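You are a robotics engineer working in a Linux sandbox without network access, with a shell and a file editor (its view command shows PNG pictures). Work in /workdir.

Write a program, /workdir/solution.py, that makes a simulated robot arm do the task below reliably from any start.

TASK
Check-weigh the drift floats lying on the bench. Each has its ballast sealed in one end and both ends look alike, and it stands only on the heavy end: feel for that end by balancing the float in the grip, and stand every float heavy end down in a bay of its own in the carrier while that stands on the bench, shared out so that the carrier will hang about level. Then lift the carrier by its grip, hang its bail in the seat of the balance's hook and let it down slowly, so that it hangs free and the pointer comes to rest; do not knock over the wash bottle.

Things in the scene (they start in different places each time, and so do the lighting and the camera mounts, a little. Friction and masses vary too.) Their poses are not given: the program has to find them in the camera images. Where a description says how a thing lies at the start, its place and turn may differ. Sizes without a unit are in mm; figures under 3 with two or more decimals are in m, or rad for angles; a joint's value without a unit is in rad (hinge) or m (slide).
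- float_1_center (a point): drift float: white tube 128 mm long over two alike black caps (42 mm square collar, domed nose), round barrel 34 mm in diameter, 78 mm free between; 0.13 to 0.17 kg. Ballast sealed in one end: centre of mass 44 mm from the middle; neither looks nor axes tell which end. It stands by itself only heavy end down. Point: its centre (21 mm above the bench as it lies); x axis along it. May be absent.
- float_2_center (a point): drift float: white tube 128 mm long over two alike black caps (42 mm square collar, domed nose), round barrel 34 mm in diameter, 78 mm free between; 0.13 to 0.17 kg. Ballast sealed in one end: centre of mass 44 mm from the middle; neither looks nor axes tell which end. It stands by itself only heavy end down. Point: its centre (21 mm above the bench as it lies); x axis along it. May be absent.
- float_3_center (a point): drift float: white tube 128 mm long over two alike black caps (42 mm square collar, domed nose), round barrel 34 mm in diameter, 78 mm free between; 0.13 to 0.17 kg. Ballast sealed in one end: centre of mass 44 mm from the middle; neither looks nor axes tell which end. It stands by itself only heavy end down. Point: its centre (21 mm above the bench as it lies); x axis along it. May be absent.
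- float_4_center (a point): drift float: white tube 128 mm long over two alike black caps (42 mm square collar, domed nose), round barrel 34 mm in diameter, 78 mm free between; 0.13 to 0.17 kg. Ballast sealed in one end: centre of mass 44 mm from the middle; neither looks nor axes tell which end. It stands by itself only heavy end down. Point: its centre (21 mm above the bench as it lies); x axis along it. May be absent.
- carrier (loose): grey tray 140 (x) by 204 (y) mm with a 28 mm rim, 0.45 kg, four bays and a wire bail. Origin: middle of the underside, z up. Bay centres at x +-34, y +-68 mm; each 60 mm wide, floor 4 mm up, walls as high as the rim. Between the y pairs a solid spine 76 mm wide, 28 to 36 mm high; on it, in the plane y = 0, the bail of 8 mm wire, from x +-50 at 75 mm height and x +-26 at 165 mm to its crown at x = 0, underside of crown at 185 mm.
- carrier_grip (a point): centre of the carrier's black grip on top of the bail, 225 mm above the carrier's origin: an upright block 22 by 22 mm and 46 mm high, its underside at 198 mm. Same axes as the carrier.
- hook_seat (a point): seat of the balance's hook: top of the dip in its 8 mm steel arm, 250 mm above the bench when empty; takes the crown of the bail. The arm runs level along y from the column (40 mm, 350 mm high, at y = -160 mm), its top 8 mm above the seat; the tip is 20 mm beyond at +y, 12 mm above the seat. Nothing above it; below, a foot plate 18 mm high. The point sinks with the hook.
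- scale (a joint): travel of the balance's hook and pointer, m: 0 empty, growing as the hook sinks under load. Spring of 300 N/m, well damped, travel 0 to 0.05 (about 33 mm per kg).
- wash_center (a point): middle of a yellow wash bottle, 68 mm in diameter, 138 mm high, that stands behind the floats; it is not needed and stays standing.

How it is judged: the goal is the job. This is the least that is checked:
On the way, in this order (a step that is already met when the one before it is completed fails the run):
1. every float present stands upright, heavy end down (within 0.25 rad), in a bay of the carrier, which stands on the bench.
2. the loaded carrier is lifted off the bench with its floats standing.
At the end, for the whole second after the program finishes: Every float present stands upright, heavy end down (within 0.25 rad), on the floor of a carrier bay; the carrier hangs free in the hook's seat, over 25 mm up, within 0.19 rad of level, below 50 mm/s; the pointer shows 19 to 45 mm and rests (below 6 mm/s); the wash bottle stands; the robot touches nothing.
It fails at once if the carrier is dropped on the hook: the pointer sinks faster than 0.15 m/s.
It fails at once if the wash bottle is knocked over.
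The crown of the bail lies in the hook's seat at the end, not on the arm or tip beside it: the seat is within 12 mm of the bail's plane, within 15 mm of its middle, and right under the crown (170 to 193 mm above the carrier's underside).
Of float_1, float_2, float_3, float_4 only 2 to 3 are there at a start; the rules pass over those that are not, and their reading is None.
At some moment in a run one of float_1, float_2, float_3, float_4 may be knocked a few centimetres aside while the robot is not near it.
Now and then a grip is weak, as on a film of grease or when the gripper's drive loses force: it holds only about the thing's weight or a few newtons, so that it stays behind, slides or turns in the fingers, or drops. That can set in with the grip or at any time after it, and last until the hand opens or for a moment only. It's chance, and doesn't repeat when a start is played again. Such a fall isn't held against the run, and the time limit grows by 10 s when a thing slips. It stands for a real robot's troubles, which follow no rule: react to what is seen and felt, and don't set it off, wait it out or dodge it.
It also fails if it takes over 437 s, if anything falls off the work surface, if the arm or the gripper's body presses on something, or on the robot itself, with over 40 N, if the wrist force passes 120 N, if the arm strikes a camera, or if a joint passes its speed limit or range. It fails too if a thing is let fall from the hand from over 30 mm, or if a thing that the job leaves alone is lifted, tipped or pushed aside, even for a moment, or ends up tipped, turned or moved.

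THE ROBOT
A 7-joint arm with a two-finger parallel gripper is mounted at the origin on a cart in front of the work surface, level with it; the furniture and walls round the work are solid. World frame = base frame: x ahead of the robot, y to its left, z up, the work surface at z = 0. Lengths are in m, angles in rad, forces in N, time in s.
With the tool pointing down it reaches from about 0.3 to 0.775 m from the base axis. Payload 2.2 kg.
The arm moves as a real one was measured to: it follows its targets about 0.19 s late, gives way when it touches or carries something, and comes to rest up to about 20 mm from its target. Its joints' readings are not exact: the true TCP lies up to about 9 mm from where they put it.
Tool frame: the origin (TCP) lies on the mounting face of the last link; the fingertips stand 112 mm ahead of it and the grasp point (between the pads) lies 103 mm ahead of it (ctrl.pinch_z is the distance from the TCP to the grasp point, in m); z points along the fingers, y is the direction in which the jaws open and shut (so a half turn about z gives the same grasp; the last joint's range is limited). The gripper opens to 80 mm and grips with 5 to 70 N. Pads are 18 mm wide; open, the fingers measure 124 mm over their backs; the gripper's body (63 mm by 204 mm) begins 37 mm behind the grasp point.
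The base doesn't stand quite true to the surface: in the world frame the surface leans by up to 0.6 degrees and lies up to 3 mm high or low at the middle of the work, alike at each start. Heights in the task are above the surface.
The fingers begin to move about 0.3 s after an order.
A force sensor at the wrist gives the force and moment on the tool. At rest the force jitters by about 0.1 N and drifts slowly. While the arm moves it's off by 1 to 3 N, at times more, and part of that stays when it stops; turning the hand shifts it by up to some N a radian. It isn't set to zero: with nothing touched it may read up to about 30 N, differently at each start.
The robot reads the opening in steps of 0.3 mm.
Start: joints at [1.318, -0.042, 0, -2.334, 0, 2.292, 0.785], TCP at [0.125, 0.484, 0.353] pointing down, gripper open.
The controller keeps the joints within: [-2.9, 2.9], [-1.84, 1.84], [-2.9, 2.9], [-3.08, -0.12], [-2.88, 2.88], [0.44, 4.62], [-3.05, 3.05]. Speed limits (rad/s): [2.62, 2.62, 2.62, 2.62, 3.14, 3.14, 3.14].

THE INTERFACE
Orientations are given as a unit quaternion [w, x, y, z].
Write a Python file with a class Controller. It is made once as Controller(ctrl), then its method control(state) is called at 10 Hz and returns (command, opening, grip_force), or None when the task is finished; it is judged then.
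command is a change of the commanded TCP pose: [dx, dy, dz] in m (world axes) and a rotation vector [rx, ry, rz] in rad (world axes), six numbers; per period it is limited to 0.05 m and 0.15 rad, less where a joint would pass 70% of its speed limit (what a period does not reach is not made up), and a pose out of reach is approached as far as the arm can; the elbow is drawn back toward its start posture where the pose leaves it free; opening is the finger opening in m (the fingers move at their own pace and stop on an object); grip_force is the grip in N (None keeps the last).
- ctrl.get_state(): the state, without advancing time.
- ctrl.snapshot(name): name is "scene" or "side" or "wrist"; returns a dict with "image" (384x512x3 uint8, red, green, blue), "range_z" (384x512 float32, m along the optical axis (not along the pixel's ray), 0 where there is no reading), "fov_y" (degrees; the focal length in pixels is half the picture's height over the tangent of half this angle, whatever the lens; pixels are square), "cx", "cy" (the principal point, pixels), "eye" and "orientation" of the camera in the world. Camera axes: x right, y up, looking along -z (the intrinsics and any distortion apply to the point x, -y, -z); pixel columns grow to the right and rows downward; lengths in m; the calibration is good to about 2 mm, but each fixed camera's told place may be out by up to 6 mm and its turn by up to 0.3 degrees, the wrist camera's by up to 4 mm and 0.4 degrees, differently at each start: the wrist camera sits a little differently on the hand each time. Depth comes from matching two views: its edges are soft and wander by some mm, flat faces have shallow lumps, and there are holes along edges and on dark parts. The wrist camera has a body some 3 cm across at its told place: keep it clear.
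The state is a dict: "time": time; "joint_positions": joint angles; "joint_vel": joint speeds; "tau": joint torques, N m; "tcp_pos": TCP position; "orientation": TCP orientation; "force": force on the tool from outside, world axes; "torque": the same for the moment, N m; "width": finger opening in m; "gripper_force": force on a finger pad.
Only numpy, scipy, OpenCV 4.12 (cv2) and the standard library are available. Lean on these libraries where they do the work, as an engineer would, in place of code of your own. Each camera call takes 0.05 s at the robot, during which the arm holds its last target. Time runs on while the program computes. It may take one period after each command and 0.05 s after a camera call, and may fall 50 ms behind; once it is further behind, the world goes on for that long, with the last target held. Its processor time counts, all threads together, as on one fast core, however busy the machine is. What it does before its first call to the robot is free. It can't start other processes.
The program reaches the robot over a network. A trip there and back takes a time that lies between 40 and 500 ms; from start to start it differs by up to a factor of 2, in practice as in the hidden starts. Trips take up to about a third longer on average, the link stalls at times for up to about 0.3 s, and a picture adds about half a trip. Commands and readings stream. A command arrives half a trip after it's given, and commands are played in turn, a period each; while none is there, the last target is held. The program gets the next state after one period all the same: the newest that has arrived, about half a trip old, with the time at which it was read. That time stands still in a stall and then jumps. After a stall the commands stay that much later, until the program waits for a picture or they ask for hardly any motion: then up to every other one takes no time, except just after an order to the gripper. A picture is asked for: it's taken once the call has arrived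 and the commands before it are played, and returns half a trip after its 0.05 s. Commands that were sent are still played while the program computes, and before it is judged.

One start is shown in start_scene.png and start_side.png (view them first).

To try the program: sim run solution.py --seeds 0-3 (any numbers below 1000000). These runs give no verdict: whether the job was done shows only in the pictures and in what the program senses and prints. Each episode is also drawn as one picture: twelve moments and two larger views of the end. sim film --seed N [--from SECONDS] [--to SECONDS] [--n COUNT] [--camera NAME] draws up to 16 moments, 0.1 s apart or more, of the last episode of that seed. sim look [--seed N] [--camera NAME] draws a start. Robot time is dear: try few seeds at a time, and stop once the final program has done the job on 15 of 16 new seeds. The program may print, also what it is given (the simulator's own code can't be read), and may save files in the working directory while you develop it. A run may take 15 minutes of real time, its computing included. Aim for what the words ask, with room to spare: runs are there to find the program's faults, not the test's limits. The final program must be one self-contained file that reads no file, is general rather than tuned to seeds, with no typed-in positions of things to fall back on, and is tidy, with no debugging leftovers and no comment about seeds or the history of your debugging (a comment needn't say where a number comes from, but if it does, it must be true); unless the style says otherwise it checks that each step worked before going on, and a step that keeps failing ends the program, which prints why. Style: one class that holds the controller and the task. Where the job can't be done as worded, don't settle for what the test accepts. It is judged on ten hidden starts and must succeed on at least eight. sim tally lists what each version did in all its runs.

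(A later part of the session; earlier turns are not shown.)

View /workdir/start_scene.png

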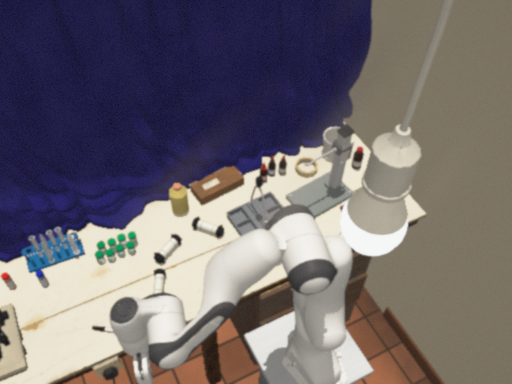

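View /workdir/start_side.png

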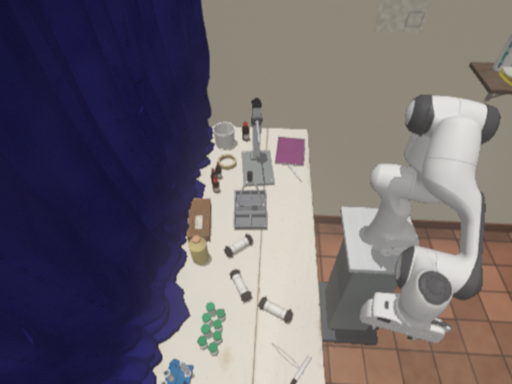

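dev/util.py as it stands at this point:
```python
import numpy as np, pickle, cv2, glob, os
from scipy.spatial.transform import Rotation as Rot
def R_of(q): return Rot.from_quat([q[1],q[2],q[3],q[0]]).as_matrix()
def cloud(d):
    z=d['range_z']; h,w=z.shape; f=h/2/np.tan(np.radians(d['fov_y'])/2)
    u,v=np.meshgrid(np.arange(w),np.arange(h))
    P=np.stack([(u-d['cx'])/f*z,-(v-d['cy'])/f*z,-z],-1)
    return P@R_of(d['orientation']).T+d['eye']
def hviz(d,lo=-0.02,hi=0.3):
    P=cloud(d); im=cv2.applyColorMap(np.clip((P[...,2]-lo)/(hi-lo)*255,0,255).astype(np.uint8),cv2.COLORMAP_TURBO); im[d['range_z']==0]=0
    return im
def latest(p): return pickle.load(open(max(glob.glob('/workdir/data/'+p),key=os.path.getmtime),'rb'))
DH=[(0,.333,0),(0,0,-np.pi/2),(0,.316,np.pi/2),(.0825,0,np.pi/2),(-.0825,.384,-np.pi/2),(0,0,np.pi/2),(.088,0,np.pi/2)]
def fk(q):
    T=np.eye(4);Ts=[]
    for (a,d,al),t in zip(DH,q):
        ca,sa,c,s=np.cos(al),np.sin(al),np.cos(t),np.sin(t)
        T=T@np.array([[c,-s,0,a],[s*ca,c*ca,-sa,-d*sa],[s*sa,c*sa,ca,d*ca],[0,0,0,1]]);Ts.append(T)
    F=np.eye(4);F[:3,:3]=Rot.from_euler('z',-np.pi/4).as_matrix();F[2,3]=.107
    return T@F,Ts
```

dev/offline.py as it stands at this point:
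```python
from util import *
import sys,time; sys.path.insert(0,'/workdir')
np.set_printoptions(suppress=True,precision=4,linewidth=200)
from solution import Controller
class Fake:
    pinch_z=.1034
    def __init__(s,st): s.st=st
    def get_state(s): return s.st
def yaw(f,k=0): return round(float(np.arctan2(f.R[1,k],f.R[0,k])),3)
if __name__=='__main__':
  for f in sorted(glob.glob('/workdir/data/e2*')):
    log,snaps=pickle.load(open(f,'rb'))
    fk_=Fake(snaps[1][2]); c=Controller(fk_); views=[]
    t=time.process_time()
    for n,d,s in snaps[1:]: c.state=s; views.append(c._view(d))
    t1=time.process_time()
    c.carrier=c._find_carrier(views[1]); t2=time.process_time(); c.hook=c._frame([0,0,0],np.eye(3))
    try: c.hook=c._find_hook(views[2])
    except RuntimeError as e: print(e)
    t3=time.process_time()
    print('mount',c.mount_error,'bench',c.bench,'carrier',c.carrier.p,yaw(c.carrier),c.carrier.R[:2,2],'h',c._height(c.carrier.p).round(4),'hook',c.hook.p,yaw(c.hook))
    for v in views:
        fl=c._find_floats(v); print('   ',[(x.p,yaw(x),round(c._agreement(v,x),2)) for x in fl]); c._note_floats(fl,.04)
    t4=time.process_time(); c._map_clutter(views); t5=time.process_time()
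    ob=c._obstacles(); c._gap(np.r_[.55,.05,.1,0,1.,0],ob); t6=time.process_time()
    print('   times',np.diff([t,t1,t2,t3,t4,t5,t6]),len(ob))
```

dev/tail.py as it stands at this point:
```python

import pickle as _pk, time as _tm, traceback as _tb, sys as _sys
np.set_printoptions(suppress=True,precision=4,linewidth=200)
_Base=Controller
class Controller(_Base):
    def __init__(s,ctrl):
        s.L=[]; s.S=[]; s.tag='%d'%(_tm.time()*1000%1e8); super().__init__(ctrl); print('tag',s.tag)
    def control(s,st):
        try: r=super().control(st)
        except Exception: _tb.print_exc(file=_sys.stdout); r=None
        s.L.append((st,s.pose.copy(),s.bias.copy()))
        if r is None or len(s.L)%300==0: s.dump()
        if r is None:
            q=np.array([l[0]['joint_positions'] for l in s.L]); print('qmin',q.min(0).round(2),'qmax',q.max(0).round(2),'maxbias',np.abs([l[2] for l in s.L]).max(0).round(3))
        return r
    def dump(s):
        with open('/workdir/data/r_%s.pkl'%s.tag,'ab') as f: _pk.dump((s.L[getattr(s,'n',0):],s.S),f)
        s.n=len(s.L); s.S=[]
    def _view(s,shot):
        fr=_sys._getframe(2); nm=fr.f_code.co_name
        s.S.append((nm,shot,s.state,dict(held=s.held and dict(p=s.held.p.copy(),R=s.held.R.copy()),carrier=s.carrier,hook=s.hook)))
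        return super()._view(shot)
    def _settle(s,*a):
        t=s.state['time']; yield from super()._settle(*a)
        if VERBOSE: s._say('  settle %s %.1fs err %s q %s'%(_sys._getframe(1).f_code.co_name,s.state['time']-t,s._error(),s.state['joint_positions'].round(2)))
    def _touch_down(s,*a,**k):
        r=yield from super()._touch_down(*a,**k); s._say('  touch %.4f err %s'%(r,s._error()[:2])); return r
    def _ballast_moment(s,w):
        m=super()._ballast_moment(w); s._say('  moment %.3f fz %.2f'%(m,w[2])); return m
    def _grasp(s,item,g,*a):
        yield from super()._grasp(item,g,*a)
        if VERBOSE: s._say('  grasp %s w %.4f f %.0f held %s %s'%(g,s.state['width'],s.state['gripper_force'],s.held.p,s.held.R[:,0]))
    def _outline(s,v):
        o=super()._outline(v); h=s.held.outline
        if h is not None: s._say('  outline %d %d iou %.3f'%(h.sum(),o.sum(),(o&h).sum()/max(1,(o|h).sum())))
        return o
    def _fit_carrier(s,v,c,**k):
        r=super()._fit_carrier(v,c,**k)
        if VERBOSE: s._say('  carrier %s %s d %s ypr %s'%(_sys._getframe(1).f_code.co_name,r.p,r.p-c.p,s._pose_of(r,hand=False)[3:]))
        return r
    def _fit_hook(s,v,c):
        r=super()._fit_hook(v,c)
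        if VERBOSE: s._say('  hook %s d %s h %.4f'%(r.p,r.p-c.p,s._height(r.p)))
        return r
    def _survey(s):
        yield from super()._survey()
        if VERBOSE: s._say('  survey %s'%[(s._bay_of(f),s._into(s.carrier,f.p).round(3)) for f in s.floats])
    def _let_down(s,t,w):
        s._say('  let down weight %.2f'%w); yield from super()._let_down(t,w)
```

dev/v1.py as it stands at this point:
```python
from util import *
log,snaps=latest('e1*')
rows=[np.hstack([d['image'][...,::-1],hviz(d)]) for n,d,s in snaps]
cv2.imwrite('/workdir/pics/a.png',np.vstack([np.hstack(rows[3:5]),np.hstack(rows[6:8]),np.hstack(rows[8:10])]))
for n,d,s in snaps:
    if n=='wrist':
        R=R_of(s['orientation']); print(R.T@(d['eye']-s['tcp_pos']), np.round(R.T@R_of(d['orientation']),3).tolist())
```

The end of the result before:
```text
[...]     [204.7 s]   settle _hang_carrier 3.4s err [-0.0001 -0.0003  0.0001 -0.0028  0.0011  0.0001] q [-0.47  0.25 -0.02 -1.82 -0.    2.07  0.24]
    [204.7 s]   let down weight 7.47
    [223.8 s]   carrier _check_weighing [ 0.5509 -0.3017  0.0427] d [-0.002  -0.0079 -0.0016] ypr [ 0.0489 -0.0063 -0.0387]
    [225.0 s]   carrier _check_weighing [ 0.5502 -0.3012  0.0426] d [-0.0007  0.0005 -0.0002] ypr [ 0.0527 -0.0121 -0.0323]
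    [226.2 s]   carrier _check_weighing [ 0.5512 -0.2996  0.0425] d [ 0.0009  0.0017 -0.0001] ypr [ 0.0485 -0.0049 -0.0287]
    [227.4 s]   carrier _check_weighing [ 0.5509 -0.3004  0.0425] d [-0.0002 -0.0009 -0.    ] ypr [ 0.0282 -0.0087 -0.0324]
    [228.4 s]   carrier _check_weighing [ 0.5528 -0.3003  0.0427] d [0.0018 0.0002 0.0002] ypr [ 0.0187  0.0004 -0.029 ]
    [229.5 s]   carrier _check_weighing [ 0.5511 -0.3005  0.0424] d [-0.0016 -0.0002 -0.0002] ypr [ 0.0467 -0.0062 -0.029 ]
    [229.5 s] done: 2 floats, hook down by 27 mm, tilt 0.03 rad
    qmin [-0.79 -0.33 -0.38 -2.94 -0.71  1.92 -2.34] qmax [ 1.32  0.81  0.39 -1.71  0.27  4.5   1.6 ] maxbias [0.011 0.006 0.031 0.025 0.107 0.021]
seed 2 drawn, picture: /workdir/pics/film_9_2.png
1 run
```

```bash
cd /workdir/dev; cat >> util.py <<'EOF'
def load(tag=None):
    f='/workdir/data/r_%s.pkl'%tag if tag else max(glob.glob('/workdir/data/r_*'),key=os.path.getmtime)
    L=[];S=[]
    with open(f,'rb') as h:
        while True:
            try: l,s=pickle.load(h)
            except EOFError: return L,S
            L+=l;S+=s
EOF
cat > sheet.py <<'EOF'
from util import *
import sys
L,S=load(sys.argv[1]); a=float(sys.argv[2]) if len(sys.argv)>2 else 0; b=float(sys.argv[3]) if len(sys.argv)>3 else 1e3
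ims=[]
for nm,d,st,x in S:
    if a<=st['time']<=b:
        im=d['image'][...,::-1].copy(); im=(255*(im/255.)**.75).astype(np.uint8); im[d['range_z']==0]//=np.array([1,4,4],np.uint8)
        cv2.putText(im,'%s %.1f'%(nm,st['time']),(4,20),0,.7,(0,255,255),2); ims.append(cv2.resize(im,(384,288),interpolation=cv2.INTER_AREA))
while len(ims)%5: ims.append(ims[0]*0)
cv2.imwrite('/workdir/pics/a.png',np.vstack([np.hstack(ims[i:i+5]) for i in range(0,len(ims),5)]))
EOF
python3 sheet.py 17862130 0 226
```

View /workdir/pics/a.png

View /workdir/pics/film_9_2.png

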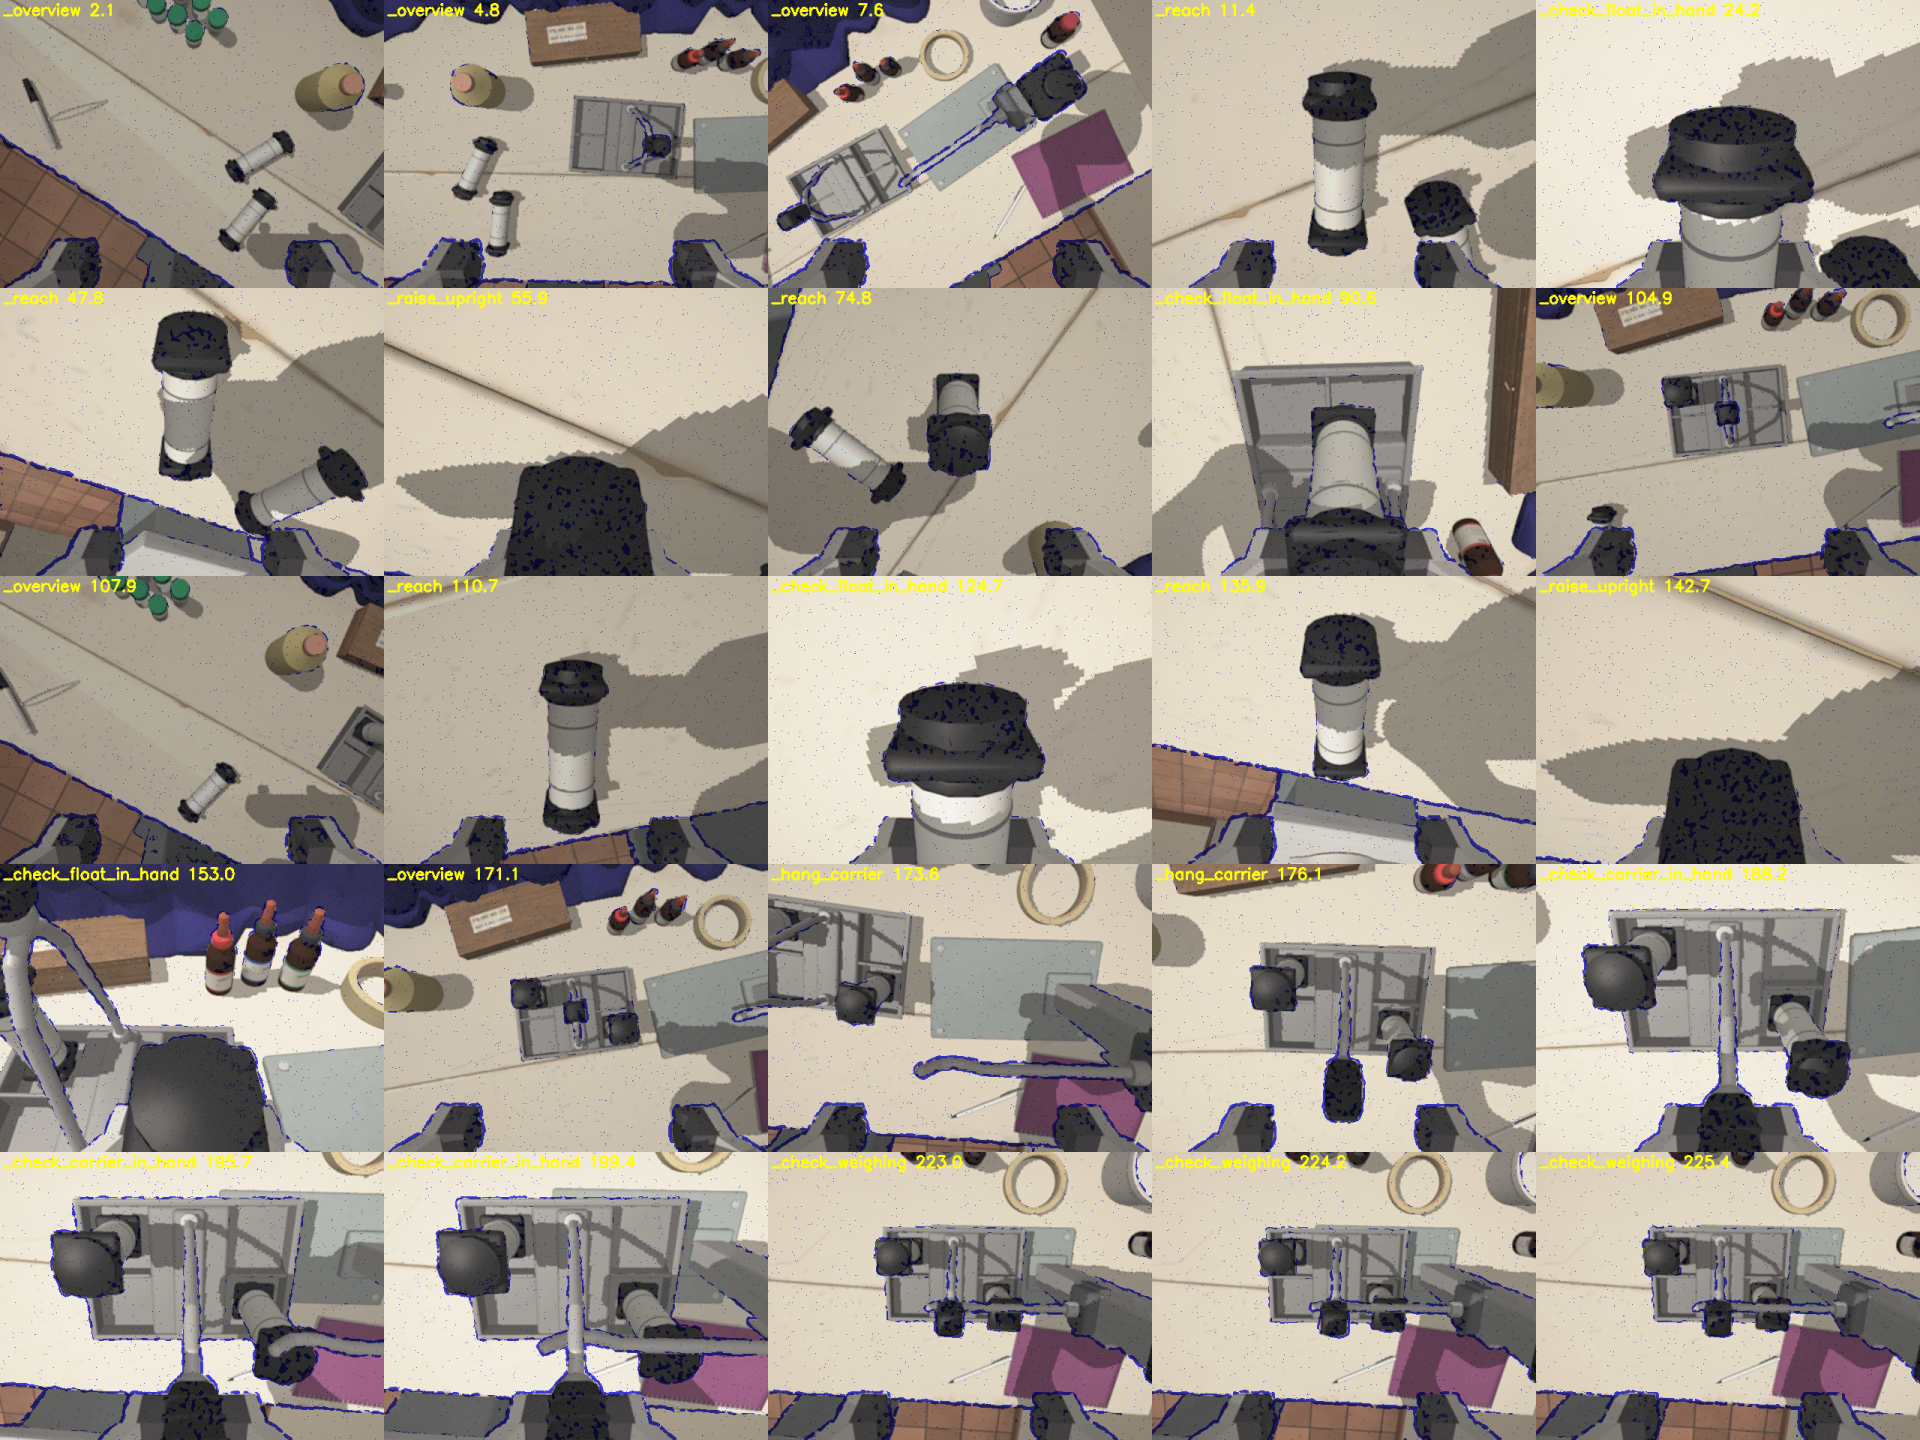

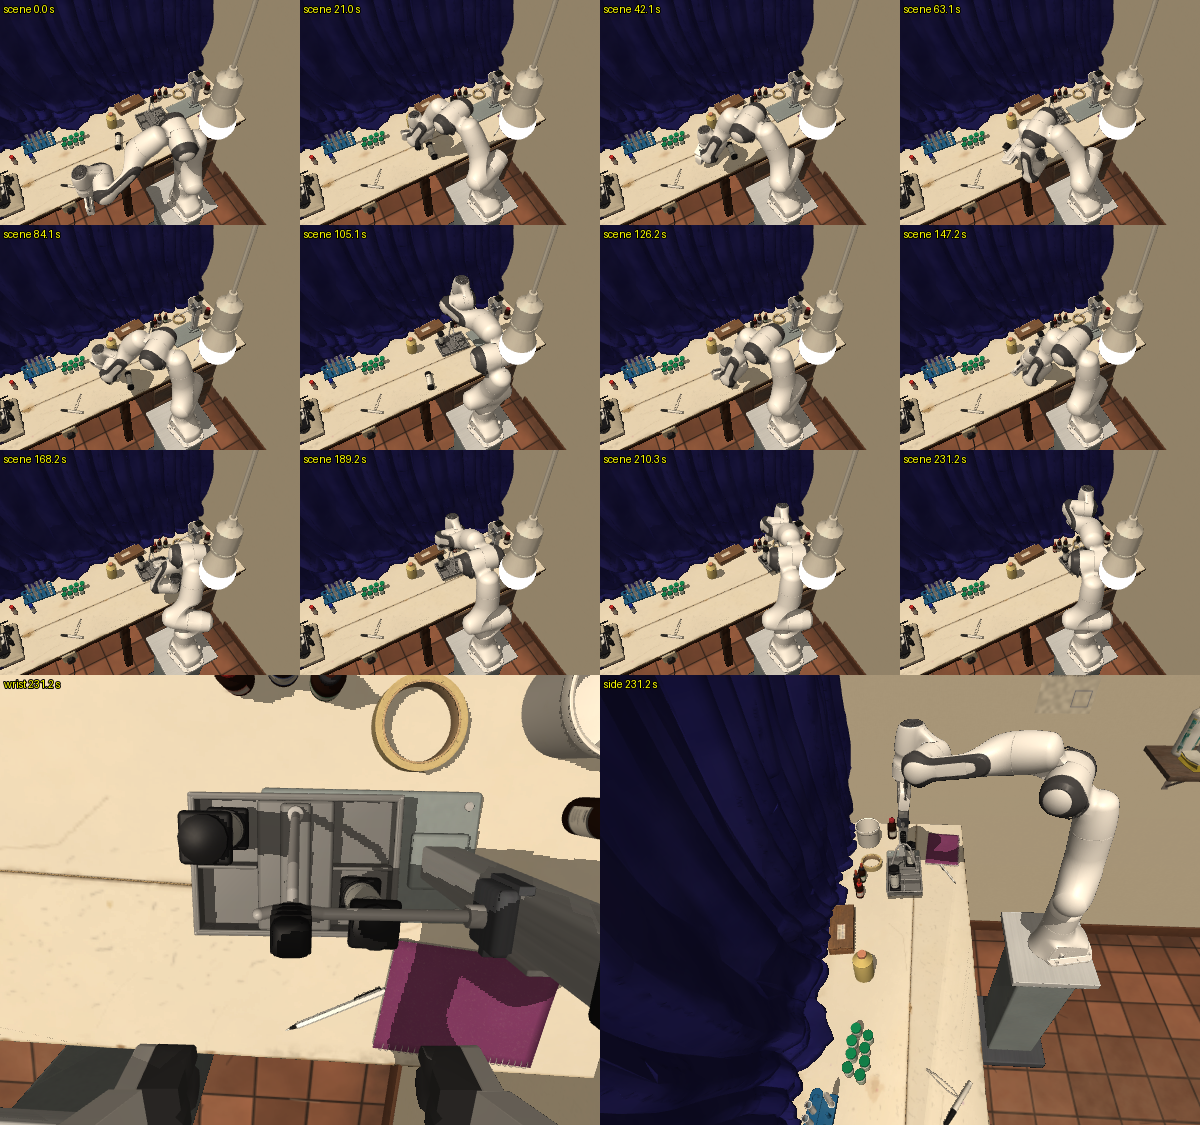

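```bash
cd /workdir/dev; cat > v13.py <<'EOF'
from offline import *
L,S=load('17862130')
for i in list(range(500,600,5))+list(range(1290,1420,5))+list(range(1520,1580,4)):
    st,p,b=L[i]; print('%.1f'%st['time'],p.round(3),b.round(3),st['joint_positions'].round(2))
c=Controller(Fake(S[0][2])); c.state=S[0][2]; c._view(S[0][1])
im=np.zeros((1300,2000,3),np.uint8)
for nm,d,st,x in S:
    if round(st['time'])in(188,176,153):
        c.state=st; v=c._view(d); car=c._compose(v.hand,c._frame(**x['held'])) if 'carrier_in' in nm else x['carrier']
        car=c._fit_carrier(v,car); P=c._into(car,v.xyz[v.smooth]); P=P[(abs(P[:,0])<.08)&(abs(P[:,1])<.11)]
        col={188:(255,255,255),176:(0,255,255),153:(255,0,255)}[round(st['time'])]
        def pl(u,w,o,sc=4000):
            im[np.clip(o[1]-w*sc,0,1299).astype(int),np.clip(o[0]+u*sc,0,1999).astype(int)]=col
        A=P[(abs(P[:,0])>.015)&(abs(P[:,0])<.04)&(P[:,2]<.05)]; pl(A[:,1],A[:,2],(700,350),6000)
        A=P[(abs(P[:,1])>.008)&(abs(P[:,1])<.02)&(P[:,2]<.05)]; pl(A[:,0],A[:,2],(700,750),6000)
        A=P[(abs(P[:,1])>.05)&(abs(P[:,1])<.09)&(P[:,2]<.05)]; pl(A[:,0],A[:,2],(700,1150),6000)
        A=P[abs(P[:,1])<.006]; pl(A[:,0],A[:,2],(1680,1200))
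for o,f in(((700,350),lambda u,w:[.025+0*u,u,w]),((700,750),lambda u,w:[u,.014+0*u,w]),((700,1150),lambda u,w:[u,.07+0*u,w]),((1680,1200),lambda u,w:[u,0*u,w])):
    sc=4000 if o[0]>1000 else 6000
    u,w=np.meshgrid(np.arange(-.11,.11,.0003) if sc>5000 else np.arange(-.075,.075,.0003),np.arange(0,.05 if sc>5000 else .26,.0003)); u=u.ravel();w=w.ravel()
    m=abs(c._carrier_distance(np.array(f(u,w)).T))<.00015; im[(o[1]-w[m]*sc).astype(int),(o[0]+u[m]*sc).astype(int)]=(0,255,0)
cv2.imwrite('/workdir/pics/a.png',im)
EOF
python3 v13.py
```

View /workdir/pics/a.png

```text
54.2 [ 0.469  0.284  0.021  0.542 -0.479  0.   ] [ 0.003  0.003 -0.    -0.009 -0.01  -0.01 ] [ 0.57  0.74 -0.03 -1.77  0.02  2.03  0.77]
54.7 [ 0.469  0.284  0.021  0.542 -0.479  0.   ] [ 0.003  0.003 -0.    -0.009 -0.01  -0.01 ] [ 0.57  0.74 -0.03 -1.77  0.02  2.03  0.77]
55.2 [ 0.469  0.284  0.021  0.542 -0.479  0.   ] [ 0.003  0.003 -0.    -0.009 -0.01  -0.01 ] [ 0.57  0.74 -0.03 -1.77  0.02  2.03  0.77]
55.7 [ 0.469  0.284  0.021  0.542 -0.479  0.   ] [ 0.003  0.003 -0.    -0.009 -0.01  -0.01 ] [ 0.57  0.74 -0.02 -1.77  0.02  2.03  0.78]
56.9 [ 0.469  0.284  0.034  0.543 -0.479  0.   ] [ 0.003  0.003 -0.    -0.009 -0.01  -0.01 ] [ 0.57  0.74 -0.02 -1.77  0.02  2.03  0.78]
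57.4 [ 0.469  0.284  0.09   0.544 -0.479  0.   ] [ 0.003  0.003 -0.    -0.009 -0.01  -0.01 ] [ 0.56  0.74 -0.02 -1.77  0.02  2.03  0.78]
57.9 [ 0.469  0.284  0.111  0.545 -0.469  0.   ] [ 0.003  0.003 -0.    -0.009 -0.01  -0.01 ] [ 0.56  0.69 -0.02 -1.77  0.01  2.    0.78]
58.4 [ 0.469  0.284  0.118  0.545 -0.269  0.   ] [ 0.003  0.003 -0.    -0.009 -0.01  -0.01 ] [ 0.56  0.61 -0.02 -1.77  0.01  1.92  0.78]
58.9 [0.469 0.284 0.127 0.545 0.031 0.   ] [ 0.003  0.003 -0.    -0.009 -0.01  -0.01 ] [ 0.56  0.57 -0.02 -1.83  0.01  2.01  0.78]
59.4 [0.469 0.284 0.137 0.545 0.331 0.   ] [ 0.003  0.003 -0.    -0.009 -0.01  -0.01 ] [ 0.56  0.41 -0.02 -2.1   0.    2.42  0.78]
59.9 [0.469 0.284 0.147 0.545 0.631 0.   ] [ 0.003  0.003 -0.    -0.009 -0.01  -0.01 ] [ 0.56  0.32 -0.02 -2.32 -0.02  2.84  0.8 ]
60.4 [0.469 0.284 0.156 0.545 0.931 0.   ] [ 0.003  0.003 -0.    -0.009 -0.01  -0.01 ] [ 0.63  0.3  -0.1  -2.5  -0.07  3.3   0.84]
60.9 [0.469 0.284 0.161 0.545 1.081 0.   ] [ 0.003  0.003 -0.    -0.009 -0.01  -0.01 ] [ 0.68  0.36 -0.14 -2.59 -0.05  3.75  0.85]
61.4 [0.455 0.277 0.144 0.547 1.081 0.   ] [ 0.003  0.003 -0.    -0.009 -0.01  -0.01 ] [ 0.68  0.51 -0.14 -2.6  -0.02  4.13  0.85]
61.9 [0.447 0.273 0.13  0.547 1.081 0.   ] [ 0.003  0.003 -0.    -0.009 -0.01  -0.01 ] [ 0.66  0.54 -0.11 -2.59 -0.01  4.19  0.85]
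62.4 [0.447 0.273 0.106 0.547 1.081 0.   ] [ 0.003  0.003 -0.    -0.009 -0.01  -0.01 ] [ 0.64  0.62 -0.09 -2.6  -0.    4.28  0.84]
62.9 [0.447 0.273 0.102 0.547 1.081 0.   ] [ 0.003  0.003 -0.    -0.009 -0.01  -0.01 ] [ 0.63  0.66 -0.08 -2.6   0.    4.31  0.84]
63.4 [0.447 0.273 0.102 0.547 1.081 0.   ] [ 0.003  0.003 -0.    -0.009 -0.01  -0.01 ] [ 0.62  0.72 -0.07 -2.56  0.    4.34  0.84]
63.9 [0.447 0.273 0.102 0.547 1.081 0.   ] [ 0.003  0.003 -0.    -0.009 -0.01  -0.01 ] [ 0.62  0.73 -0.06 -2.56  0.    4.34  0.83]
64.4 [0.447 0.273 0.102 0.547 1.081 0.   ] [ 0.003  0.003 -0.    -0.009 -0.01  -0.01 ] [ 0.61  0.73 -0.06 -2.56  0.    4.34  0.83]
138.8 [ 0.43   0.168  0.055  0.378 -0.478  0.   ] [ 0.004  0.003 -0.001  0.002 -0.006  0.008] [ 0.36  0.48  0.02 -2.15 -0.02  2.15  0.8 ]
139.3 [ 0.43   0.168  0.047  0.378 -0.478  0.   ] [ 0.004  0.003 -0.001  0.002 -0.006  0.008] [ 0.36  0.48  0.02 -2.15 -0.02  2.15  0.8 ]
139.7 [ 0.43   0.168  0.026  0.378 -0.478  0.   ] [ 0.004  0.003 -0.001  0.002 -0.006  0.008] [ 0.36  0.48  0.02 -2.15 -0.02  2.15  0.8 ]
140.3 [ 0.43   0.168  0.021  0.378 -0.478  0.   ] [ 0.004  0.003 -0.001  0.002 -0.006  0.008] [ 0.36  0.52  0.02 -2.14 -0.02  2.19  0.8 ]
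140.8 [ 0.43   0.168  0.021  0.378 -0.478  0.   ] [ 0.004  0.003 -0.001  0.002 -0.006  0.008] [ 0.36  0.56  0.02 -2.13 -0.02  2.21  0.8 ]
141.3 [ 0.43   0.168  0.021  0.378 -0.478  0.   ] [ 0.004  0.003 -0.001  0.002 -0.006  0.008] [ 0.36  0.56  0.02 -2.13 -0.02  2.21  0.8 ]
141.8 [ 0.43   0.168  0.021  0.378 -0.478  0.   ] [ 0.004  0.003 -0.001  0.002 -0.006  0.008] [ 0.36  0.56  0.02 -2.13 -0.02  2.21  0.8 ]
142.2 [ 0.43   0.168  0.021  0.378 -0.478  0.   ] [ 0.004  0.003 -0.001  0.002 -0.006  0.008] [ 0.36  0.56  0.02 -2.13 -0.02  2.21  0.8 ]
143.5 [ 0.43   0.168  0.023  0.377 -0.478  0.   ] [ 0.004  0.003 -0.001  0.002 -0.006  0.008] [ 0.36  0.56  0.02 -2.13 -0.02  2.21  0.8 ]
144.0 [ 0.43   0.168  0.066  0.375 -0.478  0.   ] [ 0.004  0.003 -0.001  0.002 -0.006  0.008] [ 0.36  0.56  0.02 -2.13 -0.02  2.21  0.8 ]
144.5 [ 0.43   0.168  0.109  0.373 -0.478  0.   ] [ 0.004  0.003 -0.001  0.002 -0.006  0.008] [ 0.36  0.54  0.02 -2.12 -0.02  2.21  0.8 ]
145.0 [ 0.43   0.168  0.114  0.373 -0.378  0.   ] [ 0.004  0.003 -0.001  0.002 -0.006  0.008] [ 0.36  0.43  0.02 -2.12 -0.02  2.1   0.8 ]
145.5 [ 0.43   0.168  0.123  0.373 -0.089  0.   ] [ 0.004  0.003 -0.001  0.002 -0.006  0.008] [ 0.36  0.39  0.02 -2.14 -0.02  2.08  0.8 ]
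146.0 [0.43  0.168 0.133 0.373 0.211 0.   ] [ 0.004  0.003 -0.001  0.002 -0.006  0.008] [ 0.36  0.29  0.01 -2.29 -0.02  2.34  0.8 ]
146.5 [0.43  0.168 0.143 0.373 0.511 0.   ] [ 0.004  0.003 -0.001  0.002 -0.006  0.008] [ 0.36  0.18  0.01 -2.5  -0.02  2.7   0.8 ]
147.0 [0.43  0.168 0.152 0.373 0.811 0.   ] [ 0.004  0.003 -0.001  0.002 -0.006  0.008] [ 0.36  0.13  0.02 -2.69  0.    3.15  0.78]
147.5 [0.43  0.168 0.16  0.373 1.051 0.   ] [ 0.004  0.003 -0.001  0.002 -0.006  0.008] [ 0.3   0.15  0.08 -2.82  0.01  3.58  0.77]
148.0 [0.43  0.168 0.178 0.373 1.081 0.   ] [ 0.004  0.003 -0.001  0.002 -0.006  0.008] [ 0.3   0.35  0.08 -2.86  0.01  4.14  0.76]
148.5 [0.43  0.168 0.252 0.373 1.081 0.   ] [ 0.004  0.003 -0.001  0.002 -0.006  0.008] [ 0.3   0.49  0.08 -2.83  0.01  4.38  0.76]
149.0 [0.431 0.165 0.281 0.369 1.081 0.   ] [ 0.004  0.003 -0.001  0.002 -0.006  0.008] [ 0.3   0.4   0.07 -2.83  0.01  4.33  0.76]
149.5 [0.447 0.103 0.281 0.295 1.082 0.   ] [ 0.004  0.003 -0.001  0.002 -0.006  0.008] [ 0.3   0.05  0.07 -2.91 -0.    4.06  0.76]
150.0 [0.471 0.01  0.281 0.182 1.083 0.   ] [ 0.004  0.003 -0.001  0.002 -0.006  0.008] [ 0.29 -0.01  0.03 -2.94 -0.04  4.02  0.78]
150.5 [ 0.494 -0.083  0.281  0.07   1.084  0.   ] [ 0.004  0.003 -0.001  0.002 -0.006  0.008] [ 0.16 -0.01 -0.12 -2.94 -0.25  4.02  0.83]
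151.0 [ 0.516 -0.167  0.281 -0.03   1.086  0.   ] [ 0.004  0.003 -0.001  0.002 -0.006  0.008] [-0.01  0.01 -0.25 -2.87 -0.48  4.01  0.91]
151.5 [ 0.521 -0.186  0.272 -0.053  1.086  0.   ] [ 0.004  0.003 -0.001  0.002 -0.006  0.008] [-0.18  0.11 -0.29 -2.73 -0.64  3.99  1.01]
152.0 [ 0.521 -0.186  0.196 -0.053  1.086  0.   ] [ 0.004  0.003 -0.001  0.002 -0.006  0.008] [-0.32  0.19 -0.27 -2.6  -0.71  3.98  1.08]
163.3 [ 0.548 -0.185  0.088 -0.077  1.086  0.   ] [ 0.003 -0.003  0.005 -0.013 -0.018 -0.01 ] [-0.72  0.8   0.25 -2.38 -0.37  4.17  0.58]
163.7 [ 0.548 -0.185  0.086 -0.077  1.086  0.   ] [ 0.003 -0.002  0.005 -0.013 -0.018 -0.01 ] [-0.73  0.8   0.25 -2.38 -0.37  4.18  0.58]
164.1 [ 0.548 -0.185  0.094 -0.077  1.086  0.   ] [ 0.003 -0.002  0.005 -0.013 -0.018 -0.011] [-0.73  0.81  0.26 -2.38 -0.37  4.19  0.58]
164.5 [ 0.548 -0.185  0.094 -0.077  1.086  0.   ] [ 0.003 -0.002  0.005 -0.013 -0.018 -0.011] [-0.73  0.81  0.26 -2.38 -0.37  4.19  0.58]
164.9 [ 0.548 -0.185  0.094 -0.077  1.086  0.   ] [ 0.003 -0.002  0.005 -0.013 -0.018 -0.011] [-0.73  0.81  0.26 -2.37 -0.37  4.19  0.58]
165.3 [ 0.548 -0.185  0.094 -0.077  1.086  0.   ] [ 0.003 -0.002  0.005 -0.013 -0.018 -0.011] [-0.73  0.81  0.26 -2.37 -0.37  4.19  0.58]
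165.7 [ 0.533 -0.184  0.102 -0.077  1.086  0.   ] [ 0.003 -0.002  0.005 -0.013 -0.018 -0.011] [-0.73  0.81  0.26 -2.37 -0.37  4.19  0.58]
166.1 [ 0.504 -0.182  0.117 -0.077  1.086  0.   ] [ 0.003 -0.002  0.005 -0.013 -0.018 -0.011] [-0.73  0.81  0.26 -2.37 -0.37  4.19  0.58]
166.5 [ 0.495 -0.181  0.124 -0.088  1.086  0.   ] [ 0.003 -0.002  0.005 -0.013 -0.018 -0.011] [-0.75  0.8   0.26 -2.4  -0.37  4.22  0.57]
166.9 [ 0.495 -0.181  0.152 -0.241  1.086  0.   ] [ 0.003 -0.002  0.005 -0.013 -0.018 -0.011] [-0.78  0.73  0.26 -2.51 -0.38  4.25  0.57]
167.3 [ 0.495 -0.181  0.172 -0.35   1.086  0.   ] [ 0.003 -0.002  0.005 -0.013 -0.018 -0.011] [-0.79  0.7   0.28 -2.55 -0.36  4.26  0.57]
167.7 [ 0.495 -0.181  0.18  -0.35   0.989  0.   ] [ 0.003 -0.002  0.005 -0.013 -0.018 -0.011] [-0.72  0.61  0.32 -2.6  -0.08  4.27  0.57]
168.0 [ 0.495 -0.181  0.198 -0.35   0.767  0.   ] [ 0.003 -0.002  0.005 -0.013 -0.018 -0.011] [-0.64  0.53  0.31 -2.63  0.05  4.27  0.59]
168.5 [ 0.495 -0.181  0.216 -0.35   0.535  0.   ] [ 0.003 -0.002  0.005 -0.013 -0.018 -0.011] [-0.6   0.41  0.26 -2.65  0.07  4.03  0.63]
168.9 [ 0.495 -0.181  0.235 -0.35   0.303  0.   ] [ 0.003 -0.002  0.005 -0.013 -0.018 -0.011] [-0.55  0.18  0.23 -2.65  0.12  3.58  0.65]
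```

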